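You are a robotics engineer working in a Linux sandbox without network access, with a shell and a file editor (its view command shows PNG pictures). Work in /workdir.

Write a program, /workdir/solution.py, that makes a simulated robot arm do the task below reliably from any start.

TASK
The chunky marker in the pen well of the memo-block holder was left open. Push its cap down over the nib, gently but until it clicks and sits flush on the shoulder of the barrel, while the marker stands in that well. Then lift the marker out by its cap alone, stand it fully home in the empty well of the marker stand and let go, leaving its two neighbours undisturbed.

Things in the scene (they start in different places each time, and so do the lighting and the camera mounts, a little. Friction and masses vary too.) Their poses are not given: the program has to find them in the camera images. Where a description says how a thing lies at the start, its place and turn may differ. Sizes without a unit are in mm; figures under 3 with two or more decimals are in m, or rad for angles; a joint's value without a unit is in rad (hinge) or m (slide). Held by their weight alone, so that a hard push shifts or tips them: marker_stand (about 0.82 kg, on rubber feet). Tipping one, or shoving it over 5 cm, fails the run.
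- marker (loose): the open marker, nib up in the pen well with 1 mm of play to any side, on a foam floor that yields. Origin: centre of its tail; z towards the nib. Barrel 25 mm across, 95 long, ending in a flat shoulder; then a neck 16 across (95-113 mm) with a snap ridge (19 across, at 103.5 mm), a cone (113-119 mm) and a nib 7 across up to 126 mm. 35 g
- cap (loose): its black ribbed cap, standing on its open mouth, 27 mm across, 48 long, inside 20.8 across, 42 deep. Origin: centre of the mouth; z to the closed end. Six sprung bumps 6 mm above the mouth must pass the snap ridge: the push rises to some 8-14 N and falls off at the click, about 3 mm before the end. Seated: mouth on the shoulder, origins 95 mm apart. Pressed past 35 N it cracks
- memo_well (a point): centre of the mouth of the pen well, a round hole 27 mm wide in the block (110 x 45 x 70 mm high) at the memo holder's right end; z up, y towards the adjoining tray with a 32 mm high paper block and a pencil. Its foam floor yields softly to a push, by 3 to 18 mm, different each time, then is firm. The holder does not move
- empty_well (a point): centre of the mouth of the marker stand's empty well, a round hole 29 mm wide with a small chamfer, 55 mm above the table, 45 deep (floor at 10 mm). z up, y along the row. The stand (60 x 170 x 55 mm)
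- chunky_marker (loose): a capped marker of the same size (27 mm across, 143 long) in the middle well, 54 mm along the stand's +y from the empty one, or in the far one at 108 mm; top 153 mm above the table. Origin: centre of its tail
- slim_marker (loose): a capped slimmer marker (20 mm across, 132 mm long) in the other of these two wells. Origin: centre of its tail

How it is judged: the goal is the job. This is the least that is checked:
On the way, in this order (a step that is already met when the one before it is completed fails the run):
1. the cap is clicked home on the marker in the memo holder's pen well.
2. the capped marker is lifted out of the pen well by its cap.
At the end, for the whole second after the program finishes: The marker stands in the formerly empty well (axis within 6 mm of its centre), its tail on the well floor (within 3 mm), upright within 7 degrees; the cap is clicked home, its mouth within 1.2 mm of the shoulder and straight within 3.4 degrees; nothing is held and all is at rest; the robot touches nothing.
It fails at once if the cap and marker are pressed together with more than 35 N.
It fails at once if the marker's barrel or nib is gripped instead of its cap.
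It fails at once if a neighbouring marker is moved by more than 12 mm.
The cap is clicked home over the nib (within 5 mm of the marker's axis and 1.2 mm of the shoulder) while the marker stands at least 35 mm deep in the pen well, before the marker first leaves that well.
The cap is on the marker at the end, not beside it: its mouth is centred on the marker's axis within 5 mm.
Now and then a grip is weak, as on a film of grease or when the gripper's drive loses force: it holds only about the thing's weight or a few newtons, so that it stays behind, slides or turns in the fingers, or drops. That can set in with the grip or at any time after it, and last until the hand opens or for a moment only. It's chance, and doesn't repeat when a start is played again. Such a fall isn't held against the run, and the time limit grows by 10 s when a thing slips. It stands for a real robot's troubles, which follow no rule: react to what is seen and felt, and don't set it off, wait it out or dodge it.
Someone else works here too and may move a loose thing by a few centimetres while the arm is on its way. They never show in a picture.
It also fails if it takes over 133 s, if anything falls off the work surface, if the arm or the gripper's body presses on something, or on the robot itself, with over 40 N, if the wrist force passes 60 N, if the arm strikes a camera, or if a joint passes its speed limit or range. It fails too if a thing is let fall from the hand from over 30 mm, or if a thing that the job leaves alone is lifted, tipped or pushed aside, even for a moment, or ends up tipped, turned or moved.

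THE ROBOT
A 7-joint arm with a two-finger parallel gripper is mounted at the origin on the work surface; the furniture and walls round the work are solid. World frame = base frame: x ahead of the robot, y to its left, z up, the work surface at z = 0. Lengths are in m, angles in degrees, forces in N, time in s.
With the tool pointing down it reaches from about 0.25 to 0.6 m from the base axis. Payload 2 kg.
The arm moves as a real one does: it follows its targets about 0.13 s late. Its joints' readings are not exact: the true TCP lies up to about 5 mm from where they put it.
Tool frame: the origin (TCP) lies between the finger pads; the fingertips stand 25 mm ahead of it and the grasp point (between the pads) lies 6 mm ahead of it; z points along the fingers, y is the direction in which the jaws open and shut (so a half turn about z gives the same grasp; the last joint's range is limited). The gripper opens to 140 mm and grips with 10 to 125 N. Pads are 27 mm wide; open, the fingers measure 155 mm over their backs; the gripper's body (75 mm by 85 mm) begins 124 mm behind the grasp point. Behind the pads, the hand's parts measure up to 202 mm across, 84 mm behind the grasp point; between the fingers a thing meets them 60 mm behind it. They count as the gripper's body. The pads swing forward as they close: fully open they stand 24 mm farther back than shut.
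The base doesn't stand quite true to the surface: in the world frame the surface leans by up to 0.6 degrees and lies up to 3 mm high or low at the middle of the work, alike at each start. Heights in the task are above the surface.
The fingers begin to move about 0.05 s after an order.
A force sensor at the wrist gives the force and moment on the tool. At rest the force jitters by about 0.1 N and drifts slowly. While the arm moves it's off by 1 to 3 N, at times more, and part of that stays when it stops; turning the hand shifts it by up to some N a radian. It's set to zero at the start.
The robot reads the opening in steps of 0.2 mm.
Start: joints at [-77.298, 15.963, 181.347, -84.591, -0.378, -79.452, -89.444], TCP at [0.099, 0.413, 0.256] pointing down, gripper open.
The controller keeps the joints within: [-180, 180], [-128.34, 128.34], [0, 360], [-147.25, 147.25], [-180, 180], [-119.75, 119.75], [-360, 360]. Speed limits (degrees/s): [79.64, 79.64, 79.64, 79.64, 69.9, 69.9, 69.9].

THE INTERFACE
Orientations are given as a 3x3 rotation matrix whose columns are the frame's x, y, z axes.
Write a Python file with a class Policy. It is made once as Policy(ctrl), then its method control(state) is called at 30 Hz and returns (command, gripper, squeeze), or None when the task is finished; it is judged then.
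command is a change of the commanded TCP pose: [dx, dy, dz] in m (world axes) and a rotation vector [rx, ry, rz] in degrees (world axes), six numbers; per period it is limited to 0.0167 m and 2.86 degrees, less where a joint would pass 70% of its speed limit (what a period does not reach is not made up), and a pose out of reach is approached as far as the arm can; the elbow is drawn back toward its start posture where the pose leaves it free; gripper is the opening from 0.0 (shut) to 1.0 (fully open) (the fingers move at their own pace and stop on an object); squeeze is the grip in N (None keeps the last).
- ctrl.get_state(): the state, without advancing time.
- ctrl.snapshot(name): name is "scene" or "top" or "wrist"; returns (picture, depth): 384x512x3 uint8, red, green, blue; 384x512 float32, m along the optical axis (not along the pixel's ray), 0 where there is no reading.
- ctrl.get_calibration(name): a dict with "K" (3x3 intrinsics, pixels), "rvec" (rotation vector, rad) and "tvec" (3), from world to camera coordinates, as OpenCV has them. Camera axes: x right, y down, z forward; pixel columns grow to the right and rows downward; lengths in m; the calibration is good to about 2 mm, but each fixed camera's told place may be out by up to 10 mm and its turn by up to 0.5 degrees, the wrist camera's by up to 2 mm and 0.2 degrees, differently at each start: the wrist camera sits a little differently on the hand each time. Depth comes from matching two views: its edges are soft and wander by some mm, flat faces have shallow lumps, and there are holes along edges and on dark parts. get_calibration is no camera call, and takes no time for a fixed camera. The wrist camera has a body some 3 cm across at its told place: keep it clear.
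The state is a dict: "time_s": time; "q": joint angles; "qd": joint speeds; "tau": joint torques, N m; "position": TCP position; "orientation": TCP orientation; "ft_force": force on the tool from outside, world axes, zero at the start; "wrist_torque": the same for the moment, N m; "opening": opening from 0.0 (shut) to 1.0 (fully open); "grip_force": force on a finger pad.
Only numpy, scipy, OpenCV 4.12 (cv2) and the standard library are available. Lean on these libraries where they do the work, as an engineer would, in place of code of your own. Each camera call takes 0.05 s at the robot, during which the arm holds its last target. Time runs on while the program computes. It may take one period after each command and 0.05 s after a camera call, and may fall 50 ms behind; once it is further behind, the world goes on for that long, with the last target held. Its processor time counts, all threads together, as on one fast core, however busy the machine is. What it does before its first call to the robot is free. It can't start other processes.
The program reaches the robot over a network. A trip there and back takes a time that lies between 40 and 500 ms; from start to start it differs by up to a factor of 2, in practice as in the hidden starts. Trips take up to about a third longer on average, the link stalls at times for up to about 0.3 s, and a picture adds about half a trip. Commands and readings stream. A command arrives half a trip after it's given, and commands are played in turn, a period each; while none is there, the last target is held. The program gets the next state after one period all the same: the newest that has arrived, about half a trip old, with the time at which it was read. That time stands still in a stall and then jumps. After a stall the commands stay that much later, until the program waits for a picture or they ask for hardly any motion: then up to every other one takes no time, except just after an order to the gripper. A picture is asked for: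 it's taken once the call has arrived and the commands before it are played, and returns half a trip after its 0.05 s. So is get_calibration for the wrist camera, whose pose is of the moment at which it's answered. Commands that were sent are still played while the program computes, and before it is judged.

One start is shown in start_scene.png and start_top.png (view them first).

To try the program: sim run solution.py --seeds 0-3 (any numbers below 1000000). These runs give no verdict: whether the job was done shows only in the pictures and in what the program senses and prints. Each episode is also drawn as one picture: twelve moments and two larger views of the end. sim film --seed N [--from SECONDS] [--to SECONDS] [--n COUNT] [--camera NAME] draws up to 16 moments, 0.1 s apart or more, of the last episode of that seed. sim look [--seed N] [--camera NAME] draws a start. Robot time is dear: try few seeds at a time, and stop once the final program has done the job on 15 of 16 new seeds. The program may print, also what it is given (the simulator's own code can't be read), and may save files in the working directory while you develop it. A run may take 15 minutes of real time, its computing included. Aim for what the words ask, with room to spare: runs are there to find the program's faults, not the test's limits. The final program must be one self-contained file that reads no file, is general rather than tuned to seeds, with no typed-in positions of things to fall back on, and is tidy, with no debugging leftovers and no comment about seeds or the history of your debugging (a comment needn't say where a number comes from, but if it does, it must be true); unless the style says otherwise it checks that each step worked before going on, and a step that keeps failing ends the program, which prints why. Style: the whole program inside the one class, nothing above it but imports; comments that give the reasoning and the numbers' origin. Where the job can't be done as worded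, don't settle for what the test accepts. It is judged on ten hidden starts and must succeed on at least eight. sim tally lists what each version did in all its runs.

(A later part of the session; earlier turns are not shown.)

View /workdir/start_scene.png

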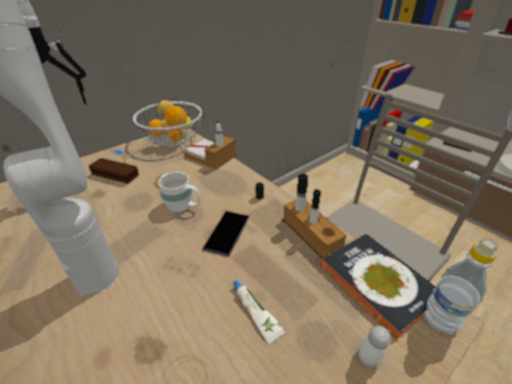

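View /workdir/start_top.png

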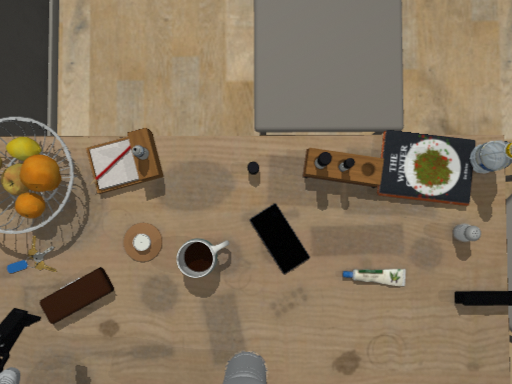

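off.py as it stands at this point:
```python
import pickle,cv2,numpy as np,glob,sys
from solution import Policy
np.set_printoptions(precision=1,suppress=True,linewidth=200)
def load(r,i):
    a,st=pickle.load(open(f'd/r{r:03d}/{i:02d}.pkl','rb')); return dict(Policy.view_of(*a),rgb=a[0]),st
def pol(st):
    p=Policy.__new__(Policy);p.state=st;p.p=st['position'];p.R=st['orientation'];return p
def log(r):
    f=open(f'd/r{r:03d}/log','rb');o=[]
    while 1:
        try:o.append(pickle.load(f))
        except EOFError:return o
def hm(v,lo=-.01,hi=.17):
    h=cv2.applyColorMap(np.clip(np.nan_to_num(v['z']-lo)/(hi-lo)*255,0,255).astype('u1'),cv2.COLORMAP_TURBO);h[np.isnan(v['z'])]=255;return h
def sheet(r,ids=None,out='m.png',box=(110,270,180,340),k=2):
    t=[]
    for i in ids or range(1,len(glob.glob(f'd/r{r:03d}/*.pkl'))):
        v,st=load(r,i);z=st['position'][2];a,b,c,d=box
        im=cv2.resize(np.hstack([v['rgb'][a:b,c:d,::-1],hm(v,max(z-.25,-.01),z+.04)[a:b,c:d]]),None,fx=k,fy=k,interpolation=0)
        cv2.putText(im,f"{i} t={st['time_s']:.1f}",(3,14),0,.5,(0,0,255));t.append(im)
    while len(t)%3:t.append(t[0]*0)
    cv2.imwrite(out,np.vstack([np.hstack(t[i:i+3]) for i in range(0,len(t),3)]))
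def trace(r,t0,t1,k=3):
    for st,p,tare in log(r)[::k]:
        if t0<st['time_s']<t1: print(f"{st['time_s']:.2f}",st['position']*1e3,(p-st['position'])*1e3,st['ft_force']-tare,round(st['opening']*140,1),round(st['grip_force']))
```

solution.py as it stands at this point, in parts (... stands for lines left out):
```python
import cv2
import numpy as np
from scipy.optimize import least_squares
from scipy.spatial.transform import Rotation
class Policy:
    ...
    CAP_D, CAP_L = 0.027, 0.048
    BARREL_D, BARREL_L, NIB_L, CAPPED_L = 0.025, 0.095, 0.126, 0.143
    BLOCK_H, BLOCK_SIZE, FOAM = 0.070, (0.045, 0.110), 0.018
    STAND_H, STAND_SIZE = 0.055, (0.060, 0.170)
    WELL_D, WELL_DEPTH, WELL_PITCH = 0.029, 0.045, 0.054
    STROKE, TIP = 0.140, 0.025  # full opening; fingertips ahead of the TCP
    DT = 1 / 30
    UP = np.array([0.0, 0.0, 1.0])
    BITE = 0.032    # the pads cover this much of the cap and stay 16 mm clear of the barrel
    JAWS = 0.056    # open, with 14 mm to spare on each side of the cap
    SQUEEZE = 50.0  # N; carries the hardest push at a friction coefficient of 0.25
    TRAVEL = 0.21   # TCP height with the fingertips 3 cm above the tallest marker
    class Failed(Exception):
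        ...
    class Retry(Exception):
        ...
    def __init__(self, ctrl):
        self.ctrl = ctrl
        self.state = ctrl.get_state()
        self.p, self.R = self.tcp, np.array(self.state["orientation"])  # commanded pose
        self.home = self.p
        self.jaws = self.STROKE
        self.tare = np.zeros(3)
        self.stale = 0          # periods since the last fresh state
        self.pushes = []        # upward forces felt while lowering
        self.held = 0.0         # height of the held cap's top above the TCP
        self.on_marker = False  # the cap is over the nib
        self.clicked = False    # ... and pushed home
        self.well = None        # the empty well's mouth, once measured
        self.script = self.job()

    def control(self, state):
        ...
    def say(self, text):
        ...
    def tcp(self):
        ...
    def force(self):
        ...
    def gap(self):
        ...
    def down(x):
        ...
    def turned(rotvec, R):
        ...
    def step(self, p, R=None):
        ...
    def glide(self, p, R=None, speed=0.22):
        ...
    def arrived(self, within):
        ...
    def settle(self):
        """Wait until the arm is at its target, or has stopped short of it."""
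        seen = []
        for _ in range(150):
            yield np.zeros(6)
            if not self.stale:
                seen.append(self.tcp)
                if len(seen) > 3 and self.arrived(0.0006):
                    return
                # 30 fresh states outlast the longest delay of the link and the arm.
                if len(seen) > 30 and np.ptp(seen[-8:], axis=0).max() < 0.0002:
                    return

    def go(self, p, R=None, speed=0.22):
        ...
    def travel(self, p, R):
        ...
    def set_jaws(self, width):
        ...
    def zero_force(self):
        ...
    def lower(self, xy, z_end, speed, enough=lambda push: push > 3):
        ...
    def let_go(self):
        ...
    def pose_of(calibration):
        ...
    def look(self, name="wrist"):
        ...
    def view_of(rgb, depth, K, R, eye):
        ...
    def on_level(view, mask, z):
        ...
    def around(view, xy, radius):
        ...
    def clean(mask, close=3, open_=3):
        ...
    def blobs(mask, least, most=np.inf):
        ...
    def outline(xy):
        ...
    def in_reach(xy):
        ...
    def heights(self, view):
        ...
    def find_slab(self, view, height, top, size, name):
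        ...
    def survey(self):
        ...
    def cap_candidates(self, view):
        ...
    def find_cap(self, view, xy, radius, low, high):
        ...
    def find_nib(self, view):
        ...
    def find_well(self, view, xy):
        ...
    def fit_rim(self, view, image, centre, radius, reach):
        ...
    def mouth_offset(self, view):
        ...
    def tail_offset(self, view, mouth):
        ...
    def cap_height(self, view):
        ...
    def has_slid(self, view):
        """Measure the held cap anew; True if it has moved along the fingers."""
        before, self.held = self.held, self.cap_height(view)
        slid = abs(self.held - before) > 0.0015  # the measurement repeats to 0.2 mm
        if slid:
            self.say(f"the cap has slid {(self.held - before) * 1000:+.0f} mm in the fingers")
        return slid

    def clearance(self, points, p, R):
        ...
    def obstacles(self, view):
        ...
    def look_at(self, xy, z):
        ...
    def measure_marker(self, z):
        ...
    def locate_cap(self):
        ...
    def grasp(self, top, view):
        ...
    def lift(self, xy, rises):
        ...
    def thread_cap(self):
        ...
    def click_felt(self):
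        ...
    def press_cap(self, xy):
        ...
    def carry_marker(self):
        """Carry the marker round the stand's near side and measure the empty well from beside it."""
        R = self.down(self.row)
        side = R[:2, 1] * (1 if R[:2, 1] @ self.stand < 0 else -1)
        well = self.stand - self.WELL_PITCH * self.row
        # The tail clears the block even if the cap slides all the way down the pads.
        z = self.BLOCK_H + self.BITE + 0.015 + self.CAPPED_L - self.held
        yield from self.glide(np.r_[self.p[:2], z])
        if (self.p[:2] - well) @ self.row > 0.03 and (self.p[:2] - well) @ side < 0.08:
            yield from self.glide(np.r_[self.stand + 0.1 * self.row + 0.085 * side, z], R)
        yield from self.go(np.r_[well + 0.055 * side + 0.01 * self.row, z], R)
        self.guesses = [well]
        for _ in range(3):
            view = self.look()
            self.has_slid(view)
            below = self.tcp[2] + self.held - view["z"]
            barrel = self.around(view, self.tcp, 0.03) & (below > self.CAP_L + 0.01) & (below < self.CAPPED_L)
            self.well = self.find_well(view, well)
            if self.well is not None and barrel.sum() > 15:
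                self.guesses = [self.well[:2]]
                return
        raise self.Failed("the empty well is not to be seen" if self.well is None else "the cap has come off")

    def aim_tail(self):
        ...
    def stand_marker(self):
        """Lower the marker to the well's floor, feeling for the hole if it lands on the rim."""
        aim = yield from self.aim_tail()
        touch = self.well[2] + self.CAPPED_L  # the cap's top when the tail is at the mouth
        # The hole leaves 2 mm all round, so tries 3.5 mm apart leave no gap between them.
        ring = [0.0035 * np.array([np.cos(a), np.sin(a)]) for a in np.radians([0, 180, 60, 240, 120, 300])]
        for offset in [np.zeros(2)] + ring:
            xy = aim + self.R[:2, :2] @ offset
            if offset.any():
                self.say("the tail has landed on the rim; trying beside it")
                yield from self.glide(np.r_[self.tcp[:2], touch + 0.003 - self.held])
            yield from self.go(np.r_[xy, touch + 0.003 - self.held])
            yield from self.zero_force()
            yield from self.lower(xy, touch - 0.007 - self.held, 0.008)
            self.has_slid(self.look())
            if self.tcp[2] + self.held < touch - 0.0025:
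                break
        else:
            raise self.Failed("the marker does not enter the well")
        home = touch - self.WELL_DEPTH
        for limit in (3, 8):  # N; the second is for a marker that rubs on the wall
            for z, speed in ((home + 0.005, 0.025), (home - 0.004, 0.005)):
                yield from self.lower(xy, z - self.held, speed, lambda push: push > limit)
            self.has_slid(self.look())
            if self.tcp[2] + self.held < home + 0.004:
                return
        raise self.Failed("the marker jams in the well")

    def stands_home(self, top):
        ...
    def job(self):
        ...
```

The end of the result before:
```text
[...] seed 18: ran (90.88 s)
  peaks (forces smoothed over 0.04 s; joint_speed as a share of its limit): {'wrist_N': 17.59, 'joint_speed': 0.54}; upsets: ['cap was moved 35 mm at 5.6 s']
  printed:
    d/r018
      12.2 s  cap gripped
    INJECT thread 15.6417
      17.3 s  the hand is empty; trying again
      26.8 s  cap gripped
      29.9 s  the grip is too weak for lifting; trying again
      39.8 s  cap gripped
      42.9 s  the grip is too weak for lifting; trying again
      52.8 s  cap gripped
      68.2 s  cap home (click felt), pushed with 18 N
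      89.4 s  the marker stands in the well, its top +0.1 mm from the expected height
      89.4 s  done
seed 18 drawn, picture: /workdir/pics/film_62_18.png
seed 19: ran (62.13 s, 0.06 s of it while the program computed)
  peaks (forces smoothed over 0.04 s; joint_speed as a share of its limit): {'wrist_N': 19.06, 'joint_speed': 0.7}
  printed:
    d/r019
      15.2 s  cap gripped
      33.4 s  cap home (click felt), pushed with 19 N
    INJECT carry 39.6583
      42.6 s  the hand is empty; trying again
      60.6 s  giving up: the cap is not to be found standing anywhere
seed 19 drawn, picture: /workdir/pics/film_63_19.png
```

```bash
cd /workdir; python3 -c "
from off import *
L=log(18);o=None
for st,p,t in L:
  k=(round(st['opening']*140/1.5),st['grip_force']>10)
  if k!=o and st['opening']<.22: print(round(st['time_s'],2),round(st['opening']*140,1),round(st['grip_force'],1),st['position']*1e3)
  o=k
sheet(18,list(range(6,18)))"
```

View /workdir/m.png

View /workdir/pics/film_63_19.png

```text
11.42 27.4 1.7 [523.6  72.8  43.5]
11.45 24.9 49.8 [523.8  72.9  44. ]
16.12 27.6 1.9 [472.3 125.5 223. ]
16.16 28.5 0.0 [467.2 130.8 223. ]
25.93 27.4 0.6 [387.3 131.7  42.4]
26.01 24.6 49.4 [387.6 131.8  42.7]
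27.52 26.2 15.0 [387.2 131.7  54.3]
27.55 26.4 10.2 [387.3 131.7  55.3]
27.58 26.7 8.4 [387.4 131.7  56.3]
39.06 29.4 0.0 [386.8 132.2  42.5]
39.09 24.6 49.3 [386.8 132.2  42.7]
40.26 25.8 25.2 [387.  132.3  42.8]
40.29 26.4 9.3 [386.9 132.2  42.8]
52.0 29.4 0.0 [385.9 131.9  42.4]
52.03 24.6 49.3 [386.  132.   42.6]
86.12 25.5 30.2 [ 385.3 -178.4  150.4]
```

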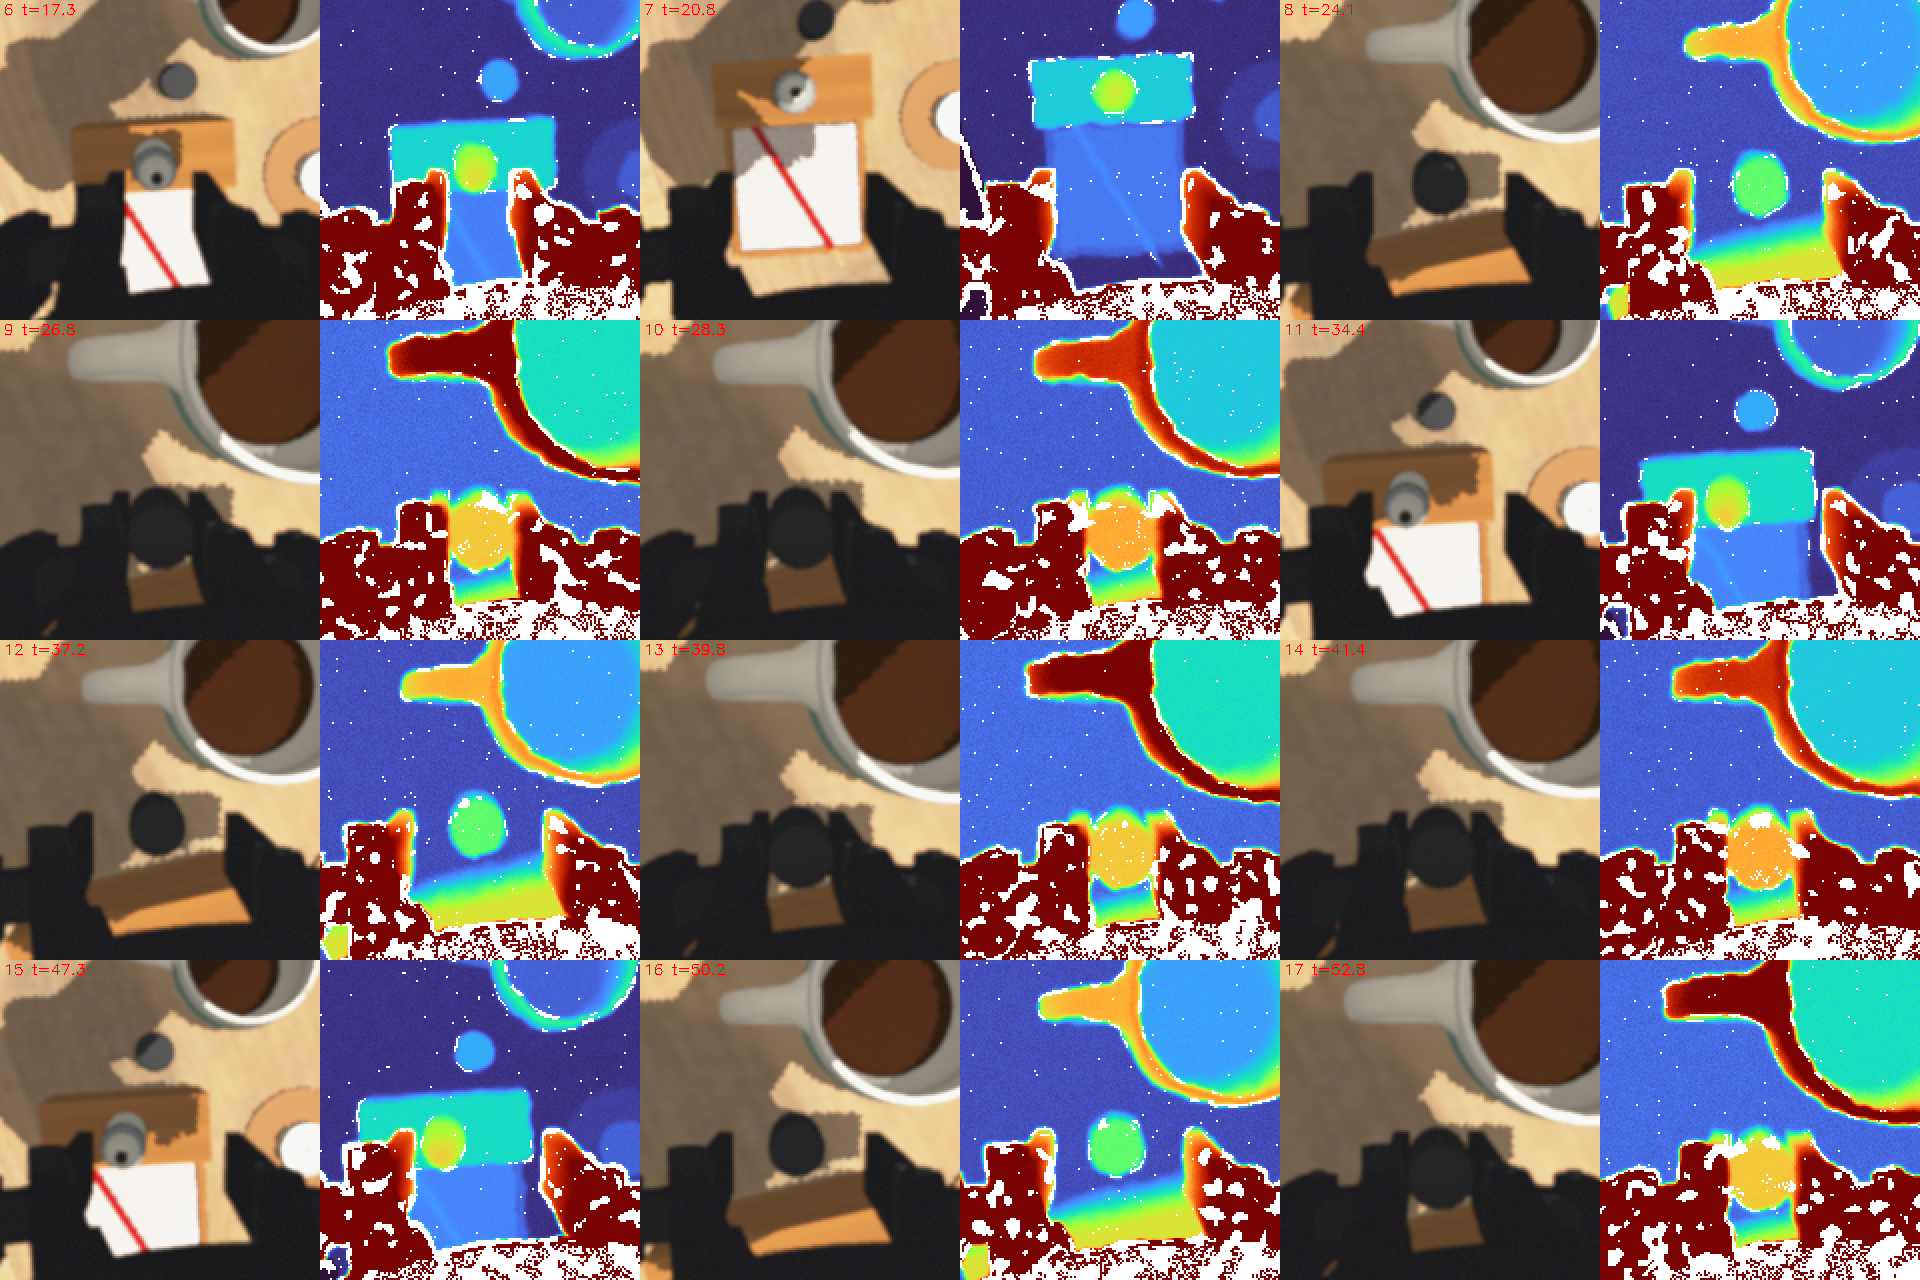

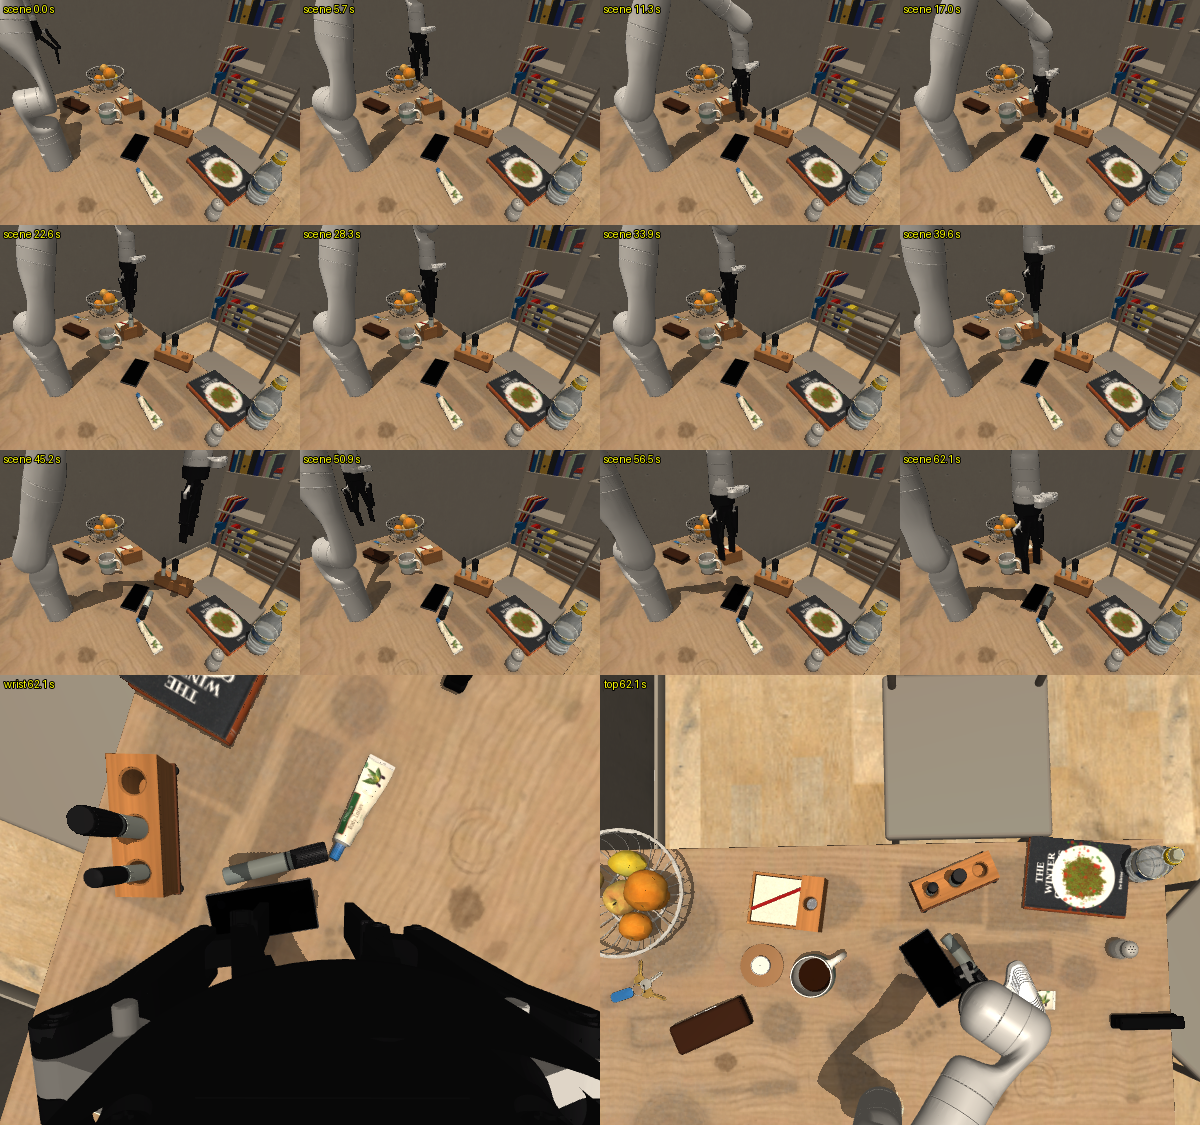

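```bash
cd /workdir; python3 - <<'E'
s=open('solution.py').read()
def rep(a,b):
    global s
    assert s.count(a)==1,a
    s=s.replace(a,b)
rep('''        self.script = self.job()''','''        # Filled in as the job looks around; places are in the world frame.
        self.mount = None       # the wrist camera's intrinsics and its pose on the hand
        self.stand = self.row = self.block = self.shift = None
        self.nib = self.holder_points = self.well = None
        self.guesses = []       # where to look for the cap
        self.script = self.job()''')
rep('''        self.well = None        # the empty well's mouth, once measured
''','')
rep("self.on_marker = False  # the cap is over the nib\n        self.clicked = False    # ... and pushed home","self.on_marker = False  # the cap was on the marker when last found\n        self.clicked = False    # the cap has been pushed home")
rep("# The tail clears the block even if","# The tail clears the block's height even if")
rep("so tries 3.5 mm apart leave no gap between them.","so a ring of tries 3.5 mm out covers an error of 5 mm.")
rep("# 30 fresh states outlast the longest delay of the link and the arm.","# 30 fresh states take a second, more than the link and the arm lag.")
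rep("# the measurement repeats to 0.2 mm","# the measurement repeats to about 0.2 mm")
open('solution.py','w').write(s)
E
sed -n '/the steps/,$p' solution.py; wc -l solution.py; awk 'length>120' solution.py
```

```text
    # ------------------------------------------------------------------ the steps

    def look_at(self, xy, z):
        """A wrist picture from straight above xy."""
        yield from self.travel(np.r_[xy + 0.045 * self.row, z], self.down(self.row))
        return self.look()

    def measure_marker(self, z):
        for _ in range(3):
            view = yield from self.look_at(self.block, z)
            self.nib = self.find_nib(view)
            if self.nib is not None:
                # The hand may hide the holder when the cap is looked at, so keep its shape.
                points = self.obstacles(view)
                near = np.linalg.norm(points[:, :2] - self.nib[:2], axis=1) < 0.06
                self.holder_points = points[near & (points[:, 2] > self.BLOCK_H - 0.01)]
                return
        raise self.Failed("no open marker is to be seen in the pen well")

    def locate_cap(self):
        """Find the upright cap's top with the wrist camera, first where it was last known."""
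        for attempt in range(2):
            if attempt:
                yield from self.travel(self.home, self.down(self.row))
                self.guesses = [xy + self.shift for xy in self.cap_candidates(self.look("top"))[:2]]
            for xy in self.guesses:
                high = self.clicked or np.linalg.norm(xy - self.nib[:2]) < 0.02
                view = yield from self.look_at(xy, self.TRAVEL + (0.03 if high else 0))
                top = self.find_cap(view, xy, 0.025, self.CAPPED_L - 0.012, self.TRAVEL - 0.005) if high else None
                self.on_marker = top is not None
                if top is None and not self.clicked:
                    top = self.find_cap(view, xy, 0.1, self.CAP_L - 0.012, self.CAP_L + 0.014)
                if top is not None:
                    self.guesses = [top[:2]]
                    return top, view
        raise self.Failed("the cap is not to be found standing anywhere")

    def grasp(self, top, view):
        """Grip the upright cap from above, with the hand turned so that it has room."""
        sink = (self.TIP - self.BITE) * self.UP
        points = np.r_[self.obstacles(view), self.holder_points]
        distance = np.linalg.norm(points[:, :2] - top[:2], axis=1)
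        points = points[(distance > 0.024) & (distance < 0.13)]
        poses = [self.turned(np.radians(a) * self.UP, self.down(self.row)) for a in sorted(range(-90, 91, 10), key=abs)]
        room = [min(self.clearance(points, top + sink, R), 0.012) for R in poses]
        if max(room) < 0:
            raise self.Retry("there is no room for the hand at the cap")
        yield from self.glide([*top[:2], self.p[2]], poses[np.argmax(room)])
        # A last look from close by, in case someone has moved it meanwhile.
        yield from self.go(top + (self.TIP + 0.015) * self.UP)
        top = self.find_cap(self.look(), top[:2], 0.008, top[2] - 0.012, top[2] + 0.008)
        if top is None:
            raise self.Retry("the cap is no longer where it was")
        yield from self.go(top + sink, speed=0.1)
        yield from self.set_jaws(0.0)
        self.held = self.BITE - self.TIP
        self.held = self.cap_height(self.look())
        self.say("cap gripped")

    def lift(self, xy, rises):
        """Lift straight up in stages; what is not firmly held is set down again."""
        top = self.tcp[2] + self.held
        for rise in rises:
            yield from self.go(np.r_[xy, top + rise - self.held], speed=0.08)
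            if self.has_slid(self.look()) or self.state["grip_force"] < 0.2 * self.SQUEEZE:
                yield from self.zero_force()
                yield from self.lower(xy, top - self.held, 0.02)
                raise self.Retry("the grip is too weak for lifting")

    def thread_cap(self):
        """Carry the cap to the marker and lower it over the nib. Returns the TCP's xy."""
        self.guesses = [self.nib[:2], *self.guesses]
        for _ in range(3):
            touch = self.nib[2] + self.CAP_L  # the cap's top when its mouth is at the nib
            above = touch + 0.028 - self.held
            yield from self.travel(np.r_[self.nib[:2], above], self.down(self.row))
            view = self.look()
            self.has_slid(view)
            xy = self.nib[:2] - self.mouth_offset(view)
            yield from self.go(np.r_[xy, touch + 0.005 - self.held])
            yield from self.zero_force()
            # The bumps meet the neck 19 mm below the nib; a force before that is a miss.
            if not (yield from self.lower(xy, touch - 0.016 - self.held, 0.015)):
                return xy
            self.say("the cap has missed the nib; measuring again")
            yield from self.measure_marker(above)
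        raise self.Failed("the cap does not go over the nib")

    def click_felt(self):
        """The push has risen past 5 N (the click takes 8 or more) and fallen off again."""
        peak = np.maximum.accumulate(self.pushes)
        return bool(np.any((peak > 5) & (peak - self.pushes > 2.5)))

    def press_cap(self, xy):
        """Push the cap home.

        The foam makes the depth unknown, so force decides: 15 N after the click
        closes the gap, and without a felt click 22 N is well past the hardest click
        (14 N) and well short of cracking (35 N). Yielding foam and a sliding grip feel
        alike, so the cap is checked every 9 mm, before the pads could reach the barrel.
        """
        shoulder = self.nib[2] - self.NIB_L + self.BARREL_L
        self.pushes = []
        while True:
            firm = yield from self.lower(xy, self.tcp[2] - 0.009, 0.008,
                                         lambda push: push > (15 if self.click_felt() else 22))
            if self.has_slid(self.look()):
                raise self.Retry("the grip is too weak for the push")
            sunk = shoulder - (self.tcp[2] + self.held - self.CAP_L)
            if firm and sunk > -0.003:  # the allowance is for the nib's measured height
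                break
            if firm:
                raise self.Retry("the cap is stuck above the shoulder")
            if sunk > self.FOAM + 0.01:
                raise self.Retry("the cap meets nothing firm")
        self.clicked = True
        self.say(f"cap home ({'click felt' if self.click_felt() else 'firm'}), pushed with {self.force[2]:.0f} N")

    def carry_marker(self):
        """Carry the marker round the stand's near side and measure the empty well from beside it."""
        R = self.down(self.row)
        side = R[:2, 1] * (1 if R[:2, 1] @ self.stand < 0 else -1)
        well = self.stand - self.WELL_PITCH * self.row
        # The tail clears the block's height even if the cap slides all the way down the pads.
        z = self.BLOCK_H + self.BITE + 0.015 + self.CAPPED_L - self.held
        yield from self.glide(np.r_[self.p[:2], z])
        if (self.p[:2] - well) @ self.row > 0.03 and (self.p[:2] - well) @ side < 0.08:
            yield from self.glide(np.r_[self.stand + 0.1 * self.row + 0.085 * side, z], R)
        yield from self.go(np.r_[well + 0.055 * side + 0.01 * self.row, z], R)
        self.guesses = [well]
        for _ in range(3):
            view = self.look()
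            self.has_slid(view)
            below = self.tcp[2] + self.held - view["z"]
            barrel = self.around(view, self.tcp, 0.03) & (below > self.CAP_L + 0.01) & (below < self.CAPPED_L)
            self.well = self.find_well(view, well)
            if self.well is not None and barrel.sum() > 15:
                self.guesses = [self.well[:2]]
                return
        raise self.Failed("the empty well is not to be seen" if self.well is None else "the cap has come off")

    def aim_tail(self):
        """Bring the tail just over the well, the marker plumb. Returns the TCP's xy."""
        well, tail = self.well, np.zeros(2)
        yield from self.glide(np.r_[well[:2], self.p[2]])
        for _ in range(3):
            yield from self.go(np.r_[well[:2] - tail, well[2] + 0.008 + self.CAPPED_L - self.held])
            view = self.look()
            self.has_slid(view)
            mouth = self.mouth_offset(view)
            tail = self.tail_offset(view, mouth)
            # A marker can only turn about the line between the pads.
            lean = (mouth - tail) @ self.R[:2, 0] / self.BARREL_L
            if abs(lean) < np.radians(2.5):
                break
            yield from self.glide(self.p, self.turned(lean * self.R[:, 1], self.R))
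            tail = np.zeros(2)
        return well[:2] - tail

    def stand_marker(self):
        """Lower the marker to the well's floor, feeling for the hole if it lands on the rim."""
        aim = yield from self.aim_tail()
        touch = self.well[2] + self.CAPPED_L  # the cap's top when the tail is at the mouth
        # The hole leaves 2 mm all round, so a ring of tries 3.5 mm out covers an error of 5 mm.
        ring = [0.0035 * np.array([np.cos(a), np.sin(a)]) for a in np.radians([0, 180, 60, 240, 120, 300])]
        for offset in [np.zeros(2)] + ring:
            xy = aim + self.R[:2, :2] @ offset
            if offset.any():
                self.say("the tail has landed on the rim; trying beside it")
                yield from self.glide(np.r_[self.tcp[:2], touch + 0.003 - self.held])
            yield from self.go(np.r_[xy, touch + 0.003 - self.held])
            yield from self.zero_force()
            yield from self.lower(xy, touch - 0.007 - self.held, 0.008)
            self.has_slid(self.look())
            if self.tcp[2] + self.held < touch - 0.0025:
                break
        else:
            raise self.Failed("the marker does not enter the well")
        home = touch - self.WELL_DEPTH
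        for limit in (3, 8):  # N; the second is for a marker that rubs on the wall
            for z, speed in ((home + 0.005, 0.025), (home - 0.004, 0.005)):
                yield from self.lower(xy, z - self.held, speed, lambda push: push > limit)
            self.has_slid(self.look())
            if self.tcp[2] + self.held < home + 0.004:
                return
        raise self.Failed("the marker jams in the well")

    def stands_home(self, top):
        """The cap's top is where that of a fully capped marker on the well's floor must be."""
        if self.well is None:
            return False
        excess = top[2] - (self.well[2] - self.WELL_DEPTH + self.CAPPED_L)
        # Leaning on the well's wall, the top can be 12 mm off the centre.
        if np.linalg.norm(top[:2] - self.well[:2]) > 0.018 or abs(excess) > 0.0025:
            return False
        self.say(f"the marker stands in the well, its top {excess * 1000:+.1f} mm from the expected height")
        return True

    def job(self):
        calibration = self.ctrl.get_calibration("wrist")
        R, eye = self.pose_of(calibration)
        self.mount = calibration["K"], self.R.T @ R, self.R.T @ (eye - self.p)
        candidates = self.cap_candidates(self.survey())
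        self.jaws = self.JAWS
        yield from self.measure_marker(self.TRAVEL)
        # The top camera is out by nearly the same shift everywhere; the nib tells by how much.
        self.shift = self.nib[:2] - self.block
        self.block, self.stand = self.block + self.shift, self.stand + self.shift
        self.guesses = [xy + self.shift for xy in candidates[:2]]
        # Each round begins with a look at the cap and does whatever is still to do.
        for _ in range(7):
            try:
                top, view = yield from self.locate_cap()
                if self.stands_home(top):
                    return
                yield from self.grasp(top, view)
                xy = self.p[:2]
                if self.on_marker:
                    yield from self.zero_force()
                else:
                    yield from self.lift(xy, [0.015])
                    xy = yield from self.thread_cap()
                if not self.clicked:
                    yield from self.press_cap(xy)
                out = self.BLOCK_H + 0.012 + self.CAPPED_L - self.tcp[2] - self.held  # tail 12 mm over the block
                yield from self.lift(xy, [0.02, out])
                yield from self.carry_marker()
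                yield from self.stand_marker()
            except self.Retry as why:
                self.say(f"{why}; trying again")
            yield from self.let_go()
        raise self.Failed("too many tries have gone wrong")
675 solution.py
```

```bash
cd /workdir; python3 - <<'E'
s=open('solution.py').read()
def rep(a,b):
    global s
    assert s.count(a)==1,a
    s=s.replace(a,b)
rep('''                raise self.Retry("the grip is too weak for lifting")
''','''                # A marker caught on the well's rim would fall if let go, so that one is carried on.
                if self.tcp[2] + self.held < top + 0.025:
                    raise self.Retry("the grip is too weak for lifting")
''')
rep('''        self.held = self.BITE - self.TIP
''','''        self.held = self.BITE - self.TIP  # as aimed; the picture refines it
''')
open('solution.py','w').write(s)
E
(cat solution.py devtail.py; cat <<'E'

Rec = Policy
class Policy(Rec):
    once = True
    def has_slid(s, view):
        r = super().has_slid(view)
        if s.clicked and s.once and s.tcp[2] > .205: s.once = False; print('INJECT slid'); return True
        return r
    def aim_tail(s):
        yield from s.glide(s.p, s.turned(np.radians(4.5) * s.R[:, 1], s.R))
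        xy = yield from super().aim_tail()
        print('tilt after', np.degrees(np.arccos(-s.R[2, 2])))
        return xy
E
) > t.py; sim run t.py --seeds 20
```

```text
seed 20: ran (72.6 s)
  peaks (forces smoothed over 0.04 s; joint_speed as a share of its limit): {'wrist_N': 16.57, 'joint_speed': 0.62}; upsets: ['cap was moved 26 mm at 5.3 s']
  printed:
    d/r020
      12.4 s  cap gripped
      29.4 s  cap home (click felt), pushed with 17 N
    INJECT slid
      37.6 s  the grip is too weak for lifting; trying again
      46.5 s  cap gripped
    tilt after 0.9411614182084901
      71.1 s  the marker stands in the well, its top +0.1 mm from the expected height
      71.1 s  done
seed 20 drawn, picture: /workdir/pics/film_64_20.png
1 run
```

```bash
cd /workdir; md5sum solution.py; sim run solution.py --seeds 200-215 > final.txt; cat final.txt
```

```text
d8e82ded5b40baa780a6a2ee33549134  solution.py
seed 200: ran (52.27 s, 0.06 s of it while the program computed)
  peaks (forces smoothed over 0.04 s; joint_speed as a share of its limit): {'wrist_N': 16.82, 'joint_speed': 0.63}
  printed:
      11.8 s  cap gripped
      28.2 s  cap home (click felt), pushed with 17 N
      50.7 s  the marker stands in the well, its top +0.0 mm from the expected height
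      50.7 s  done
seed 201: ran (52.66 s, 0.05 s of it while the program computed)
  peaks (forces smoothed over 0.04 s; joint_speed as a share of its limit): {'wrist_N': 16.19, 'joint_speed': 0.53}
  printed:
      12.3 s  cap gripped
      29.9 s  cap home (click felt), pushed with 17 N
      51.2 s  the marker stands in the well, its top +0.2 mm from the expected height
      51.2 s  done
seed 202: ran (77.0 s)
  peaks (forces smoothed over 0.04 s; joint_speed as a share of its limit): {'wrist_N': 17.93, 'joint_speed': 0.63}
  printed:
      14.9 s  cap gripped
      16.9 s  the cap has slid -15 mm in the fingers
      17.1 s  the grip is too weak for lifting; trying again
      28.5 s  cap gripped
      48.3 s  cap home (click felt), pushed with 18 N
      75.4 s  the marker stands in the well, its top +0.2 mm from the expected height
      75.4 s  done
seed 203: ran (61.22 s, 0.05 s of it while the program computed)
  peaks (forces smoothed over 0.04 s; joint_speed as a share of its limit): {'wrist_N': 16.56, 'joint_speed': 0.6}; upsets: ['cap was moved 23 mm at 9.4 s']
  printed:
      10.8 s  the cap is no longer where it was; trying again
      22.0 s  cap gripped
      38.6 s  cap home (click felt), pushed with 17 N
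      59.8 s  the marker stands in the well, its top +0.6 mm from the expected height
      59.8 s  done
seed 204: ran (57.3 s)
  peaks (forces smoothed over 0.04 s; joint_speed as a share of its limit): {'wrist_N': 17.04, 'joint_speed': 0.5}
  printed:
      13.3 s  cap gripped
      30.9 s  cap home (click felt), pushed with 17 N
      55.8 s  the marker stands in the well, its top -0.2 mm from the expected height
      55.8 s  done
seed 205: ran (65.01 s, 0.07 s of it while the program computed)
  peaks (forces smoothed over 0.04 s; joint_speed as a share of its limit): {'wrist_N': 18.2, 'joint_speed': 0.53}; upsets: ['cap was moved 21 mm at 7.2 s']
  printed:
      15.5 s  cap gripped
      35.8 s  cap home (click felt), pushed with 18 N
      63.5 s  the marker stands in the well, its top +0.0 mm from the expected height
      63.5 s  done
seed 206: ran (83.99 s, 0.05 s of it while the program computed)
  peaks (forces smoothed over 0.04 s; joint_speed as a share of its limit): {'wrist_N': 17.63, 'joint_speed': 0.52}; upsets: ['cap was moved 22 mm at 7.9 s']
  printed:
      10.0 s  the cap is no longer where it was; trying again
      19.4 s  cap gripped
      32.9 s  the cap has slid +3 mm in the fingers
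      32.9 s  the grip is too weak for the push; trying again
      42.2 s  cap gripped
      45.0 s  the cap has slid +4 mm in the fingers
      45.0 s  the grip is too weak for the push; trying again
      54.1 s  cap gripped
      60.1 s  cap home (click felt), pushed with 17 N
      82.5 s  the marker stands in the well, its top +0.7 mm from the expected height
      82.5 s  done
seed 207: ran (73.67 s, 0.08 s of it while the program computed)
  peaks (forces smoothed over 0.04 s; joint_speed as a share of its limit): {'wrist_N': 17.0, 'joint_speed': 0.62}; upsets: ['cap was moved 16 mm at 3.6 s']
  printed:
      12.2 s  cap gripped
      13.6 s  the cap has slid -15 mm in the fingers
      13.8 s  the grip is too weak for lifting; trying again
      23.3 s  cap gripped
      36.1 s  the cap has slid +6 mm in the fingers
      36.1 s  the grip is too weak for the push; trying again
      44.6 s  cap gripped
      50.0 s  cap home (click felt), pushed with 17 N
      72.2 s  the marker stands in the well, its top +0.2 mm from the expected height
      72.2 s  done
seed 208: ran (60.33 s, 0.06 s of it while the program computed)
  peaks (forces smoothed over 0.04 s; joint_speed as a share of its limit): {'wrist_N': 17.56, 'joint_speed': 0.62}
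  printed:
      13.9 s  cap gripped
      32.5 s  cap home (click felt), pushed with 18 N
      58.7 s  the marker stands in the well, its top +0.2 mm from the expected height
      58.7 s  done
seed 209: ran (58.25 s, 0.08 s of it while the program computed)
  peaks (forces smoothed over 0.04 s; joint_speed as a share of its limit): {'wrist_N': 17.79, 'joint_speed': 0.63}
  printed:
      14.1 s  cap gripped
      31.1 s  cap home (click felt), pushed with 18 N
      56.7 s  the marker stands in the well, its top +0.0 mm from the expected height
      56.7 s  done
seed 210: ran (81.72 s, 0.07 s of it while the program computed)
  peaks (forces smoothed over 0.04 s; joint_speed as a share of its limit): {'wrist_N': 17.85, 'joint_speed': 0.51}; upsets: ['cap was moved 23 mm at 6.7 s']
  printed:
      16.3 s  cap gripped
      18.2 s  the cap has slid -15 mm in the fingers
      18.4 s  the grip is too weak for lifting; trying again
      33.2 s  cap gripped
      53.4 s  cap home (click felt), pushed with 18 N
      80.2 s  the marker stands in the well, its top +0.2 mm from the expected height
      80.2 s  done
seed 211: ran (62.18 s, 0.05 s of it while the program computed)
  peaks (forces smoothed over 0.04 s; joint_speed as a share of its limit): {'wrist_N': 17.62, 'joint_speed': 0.55}; upsets: ['cap was moved 22 mm at 5.8 s']
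  printed:
      12.7 s  cap gripped
      25.7 s  the cap has slid +8 mm in the fingers
      25.7 s  the grip is too weak for the push; trying again
      34.3 s  cap gripped
      38.9 s  cap home (click felt), pushed with 17 N
      60.7 s  the marker stands in the well, its top -0.2 mm from the expected height
      60.7 s  done
seed 212: ran (50.67 s, 0.05 s of it while the program computed)
  peaks (forces smoothed over 0.04 s; joint_speed as a share of its limit): {'wrist_N': 16.61, 'joint_speed': 0.49}
  printed:
      11.9 s  cap gripped
      26.5 s  cap home (click felt), pushed with 17 N
      49.2 s  the marker stands in the well, its top +0.1 mm from the expected height
      49.2 s  done
seed 213: ran (58.75 s, 0.06 s of it while the program computed)
  peaks (forces smoothed over 0.04 s; joint_speed as a share of its limit): {'wrist_N': 17.92, 'joint_speed': 0.61}
  printed:
      14.7 s  cap gripped
      31.6 s  cap home (click felt), pushed with 18 N
      57.2 s  the marker stands in the well, its top +0.3 mm from the expected height
      57.2 s  done
seed 214: ran (55.72 s)
  peaks (forces smoothed over 0.04 s; joint_speed as a share of its limit): {'wrist_N': 17.13, 'joint_speed': 0.61}; upsets: ['cap was moved 24 mm at 6.2 s']
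  printed:
      13.7 s  cap gripped
      29.9 s  cap home (click felt), pushed with 17 N
      54.2 s  the marker stands in the well, its top +0.3 mm from the expected height
      54.2 s  done
seed 215: ran (92.15 s)
  peaks (forces smoothed over 0.04 s; joint_speed as a share of its limit): {'wrist_N': 17.02, 'joint_speed': 0.62}; upsets: ['cap was moved 25 mm at 4.0 s']
  printed:
      14.8 s  cap gripped
      16.5 s  the cap has slid -15 mm in the fingers
      16.7 s  the grip is too weak for lifting; trying again
      29.6 s  cap gripped
      31.5 s  the cap has slid -15 mm in the fingers
      31.7 s  the grip is too weak for lifting; trying again
      45.5 s  cap gripped
      65.2 s  cap home (click felt), pushed with 17 N
      90.6 s  the marker stands in the well, its top -0.1 mm from the expected height
      90.6 s  done
seed 200 drawn, picture: /workdir/pics/film_80_200.png
seed 201 drawn, picture: /workdir/pics/film_80_201.png
seed 202 drawn, picture: /workdir/pics/film_80_202.png
seed 203 drawn, picture: /workdir/pics/film_80_203.png
seed 204 drawn, picture: /workdir/pics/film_80_204.png
seed 205 drawn, picture: /workdir/pics/film_80_205.png
seed 206 drawn, picture: /workdir/pics/film_80_206.png
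seed 207 drawn, picture: /workdir/pics/film_80_207.png
seed 208 drawn, picture: /workdir/pics/film_80_208.png
seed 209 drawn, picture: /workdir/pics/film_80_209.png
seed 210 drawn, picture: /workdir/pics/film_80_210.png
seed 211 drawn, picture: /workdir/pics/film_80_211.png
seed 212 drawn, picture: /workdir/pics/film_80_212.png
seed 213 drawn, picture: /workdir/pics/film_80_213.png
seed 214 drawn, picture: /workdir/pics/film_80_214.png
seed 215 drawn, picture: /workdir/pics/film_80_215.png
16 run
```

```bash
cd /workdir; python3 -c "
import cv2,numpy as np
t=[]
for s in range(200,216):
    im=cv2.imread(f'pics/film_80_{s}.png')
    a=cv2.resize(im[675:975,190:410],(220,300)); b=cv2.resize(im[510:650,1010:1140],(260,300),interpolation=cv2.INTER_CUBIC)
    x=np.hstack([a,b]);cv2.putText(x,str(s),(3,16),0,.6,(0,0,255),2);t.append(x)
cv2.imwrite('m.png',np.vstack([np.hstack(t[i:i+4]) for i in range(0,16,4)]))"; sim tally | tail -20; md5sum solution.py; grep -n -i -E "seed|debug|open\(|pickle" solution.py
```

View /workdir/m.png

```text
versions 1-2: 2 runs
version 3, probe2.py: 1 runs, on seeds 1; peak wrist force 11 N, highest fall 0 mm, largest shift of a thing to be left alone 0 mm
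version 4, dev.py: 1 runs, on seeds 1; peak wrist force 0 N, highest fall 0 mm, largest shift of a thing to be left alone 0 mm
version 5, dev.py: 1 runs, on seeds 1; peak wrist force 21 N, highest fall 1 mm, largest shift of a thing to be left alone 0 mm
version 6, dev.py: 6 runs, on seeds 2-7; peak wrist force 17 N, highest fall 60 mm, largest shift of a thing to be left alone 0 mm
version 7, dev.py: 8 runs, on seeds 8-15; peak wrist force 18 N, highest fall 1 mm, largest shift of a thing to be left alone 0 mm
version 8, inj16.py: 1 runs, on seeds 16; peak wrist force 17 N, highest fall 4 mm, largest shift of a thing to be left alone 0 mm
version 9, inj17.py: 1 runs, on seeds 17; peak wrist force 23 N, highest fall 1 mm, largest shift of a thing to be left alone 0 mm
version 10, top.py: 40 runs, on seeds 100-139; peak wrist force 0 N, highest fall 0 mm, largest shift of a thing to be left alone 0 mm
version 11, inj18.py: 1 runs, on seeds 18; peak wrist force 18 N, highest fall 89 mm, largest shift of a thing to be left alone 4 mm
version 12, inj19.py: 1 runs, on seeds 19; peak wrist force 19 N, highest fall 65 mm, largest shift of a thing to be left alone 0 mm
version 13, t.py: 1 runs, on seeds 20; peak wrist force 17 N, highest fall 1 mm, largest shift of a thing to be left alone 0 mm
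version 14, solution.py as it stands: 16 runs, on seeds 200-215; peak wrist force 18 N, highest fall 1 mm, largest shift of a thing to be left alone 0 mm
d8e82ded5b40baa780a6a2ee33549134  solution.py
```

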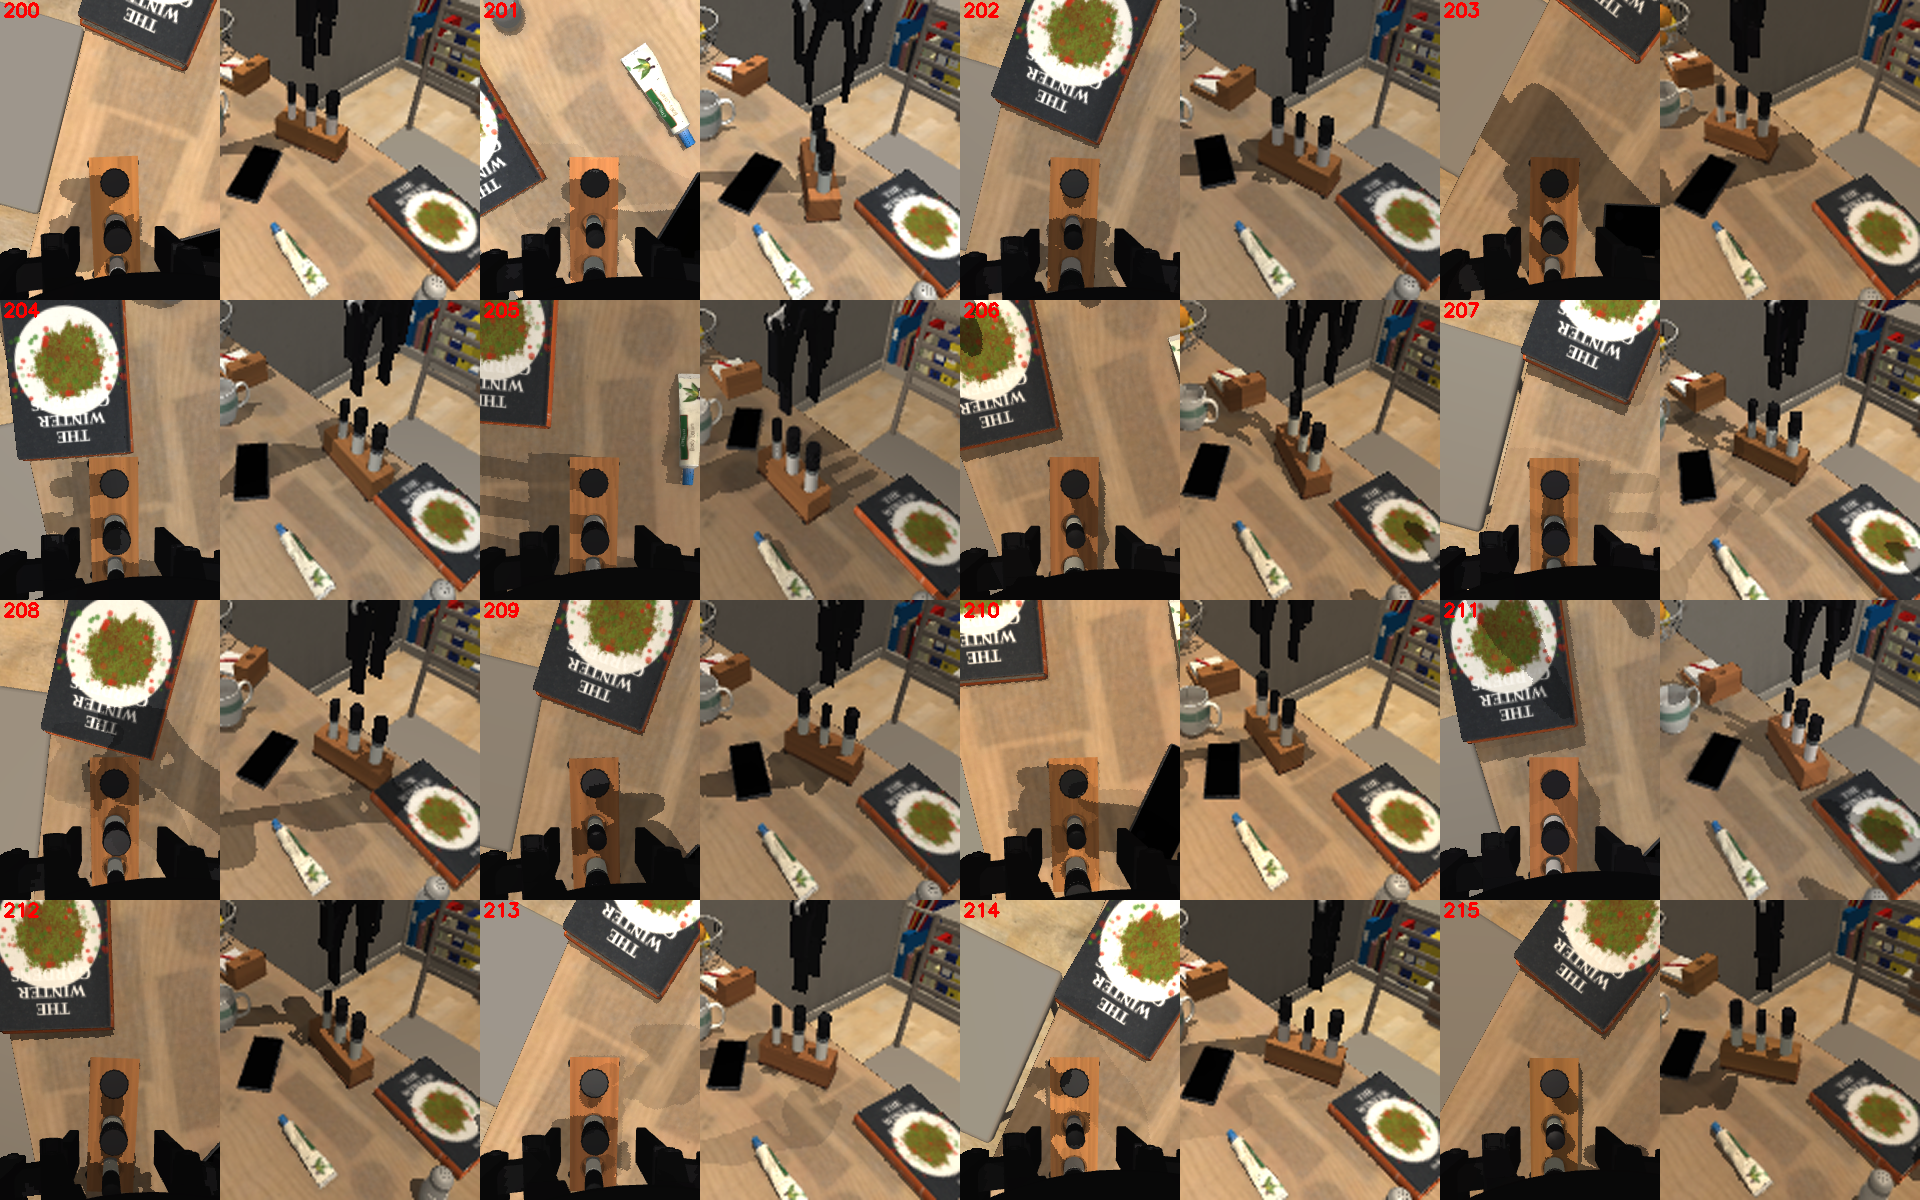

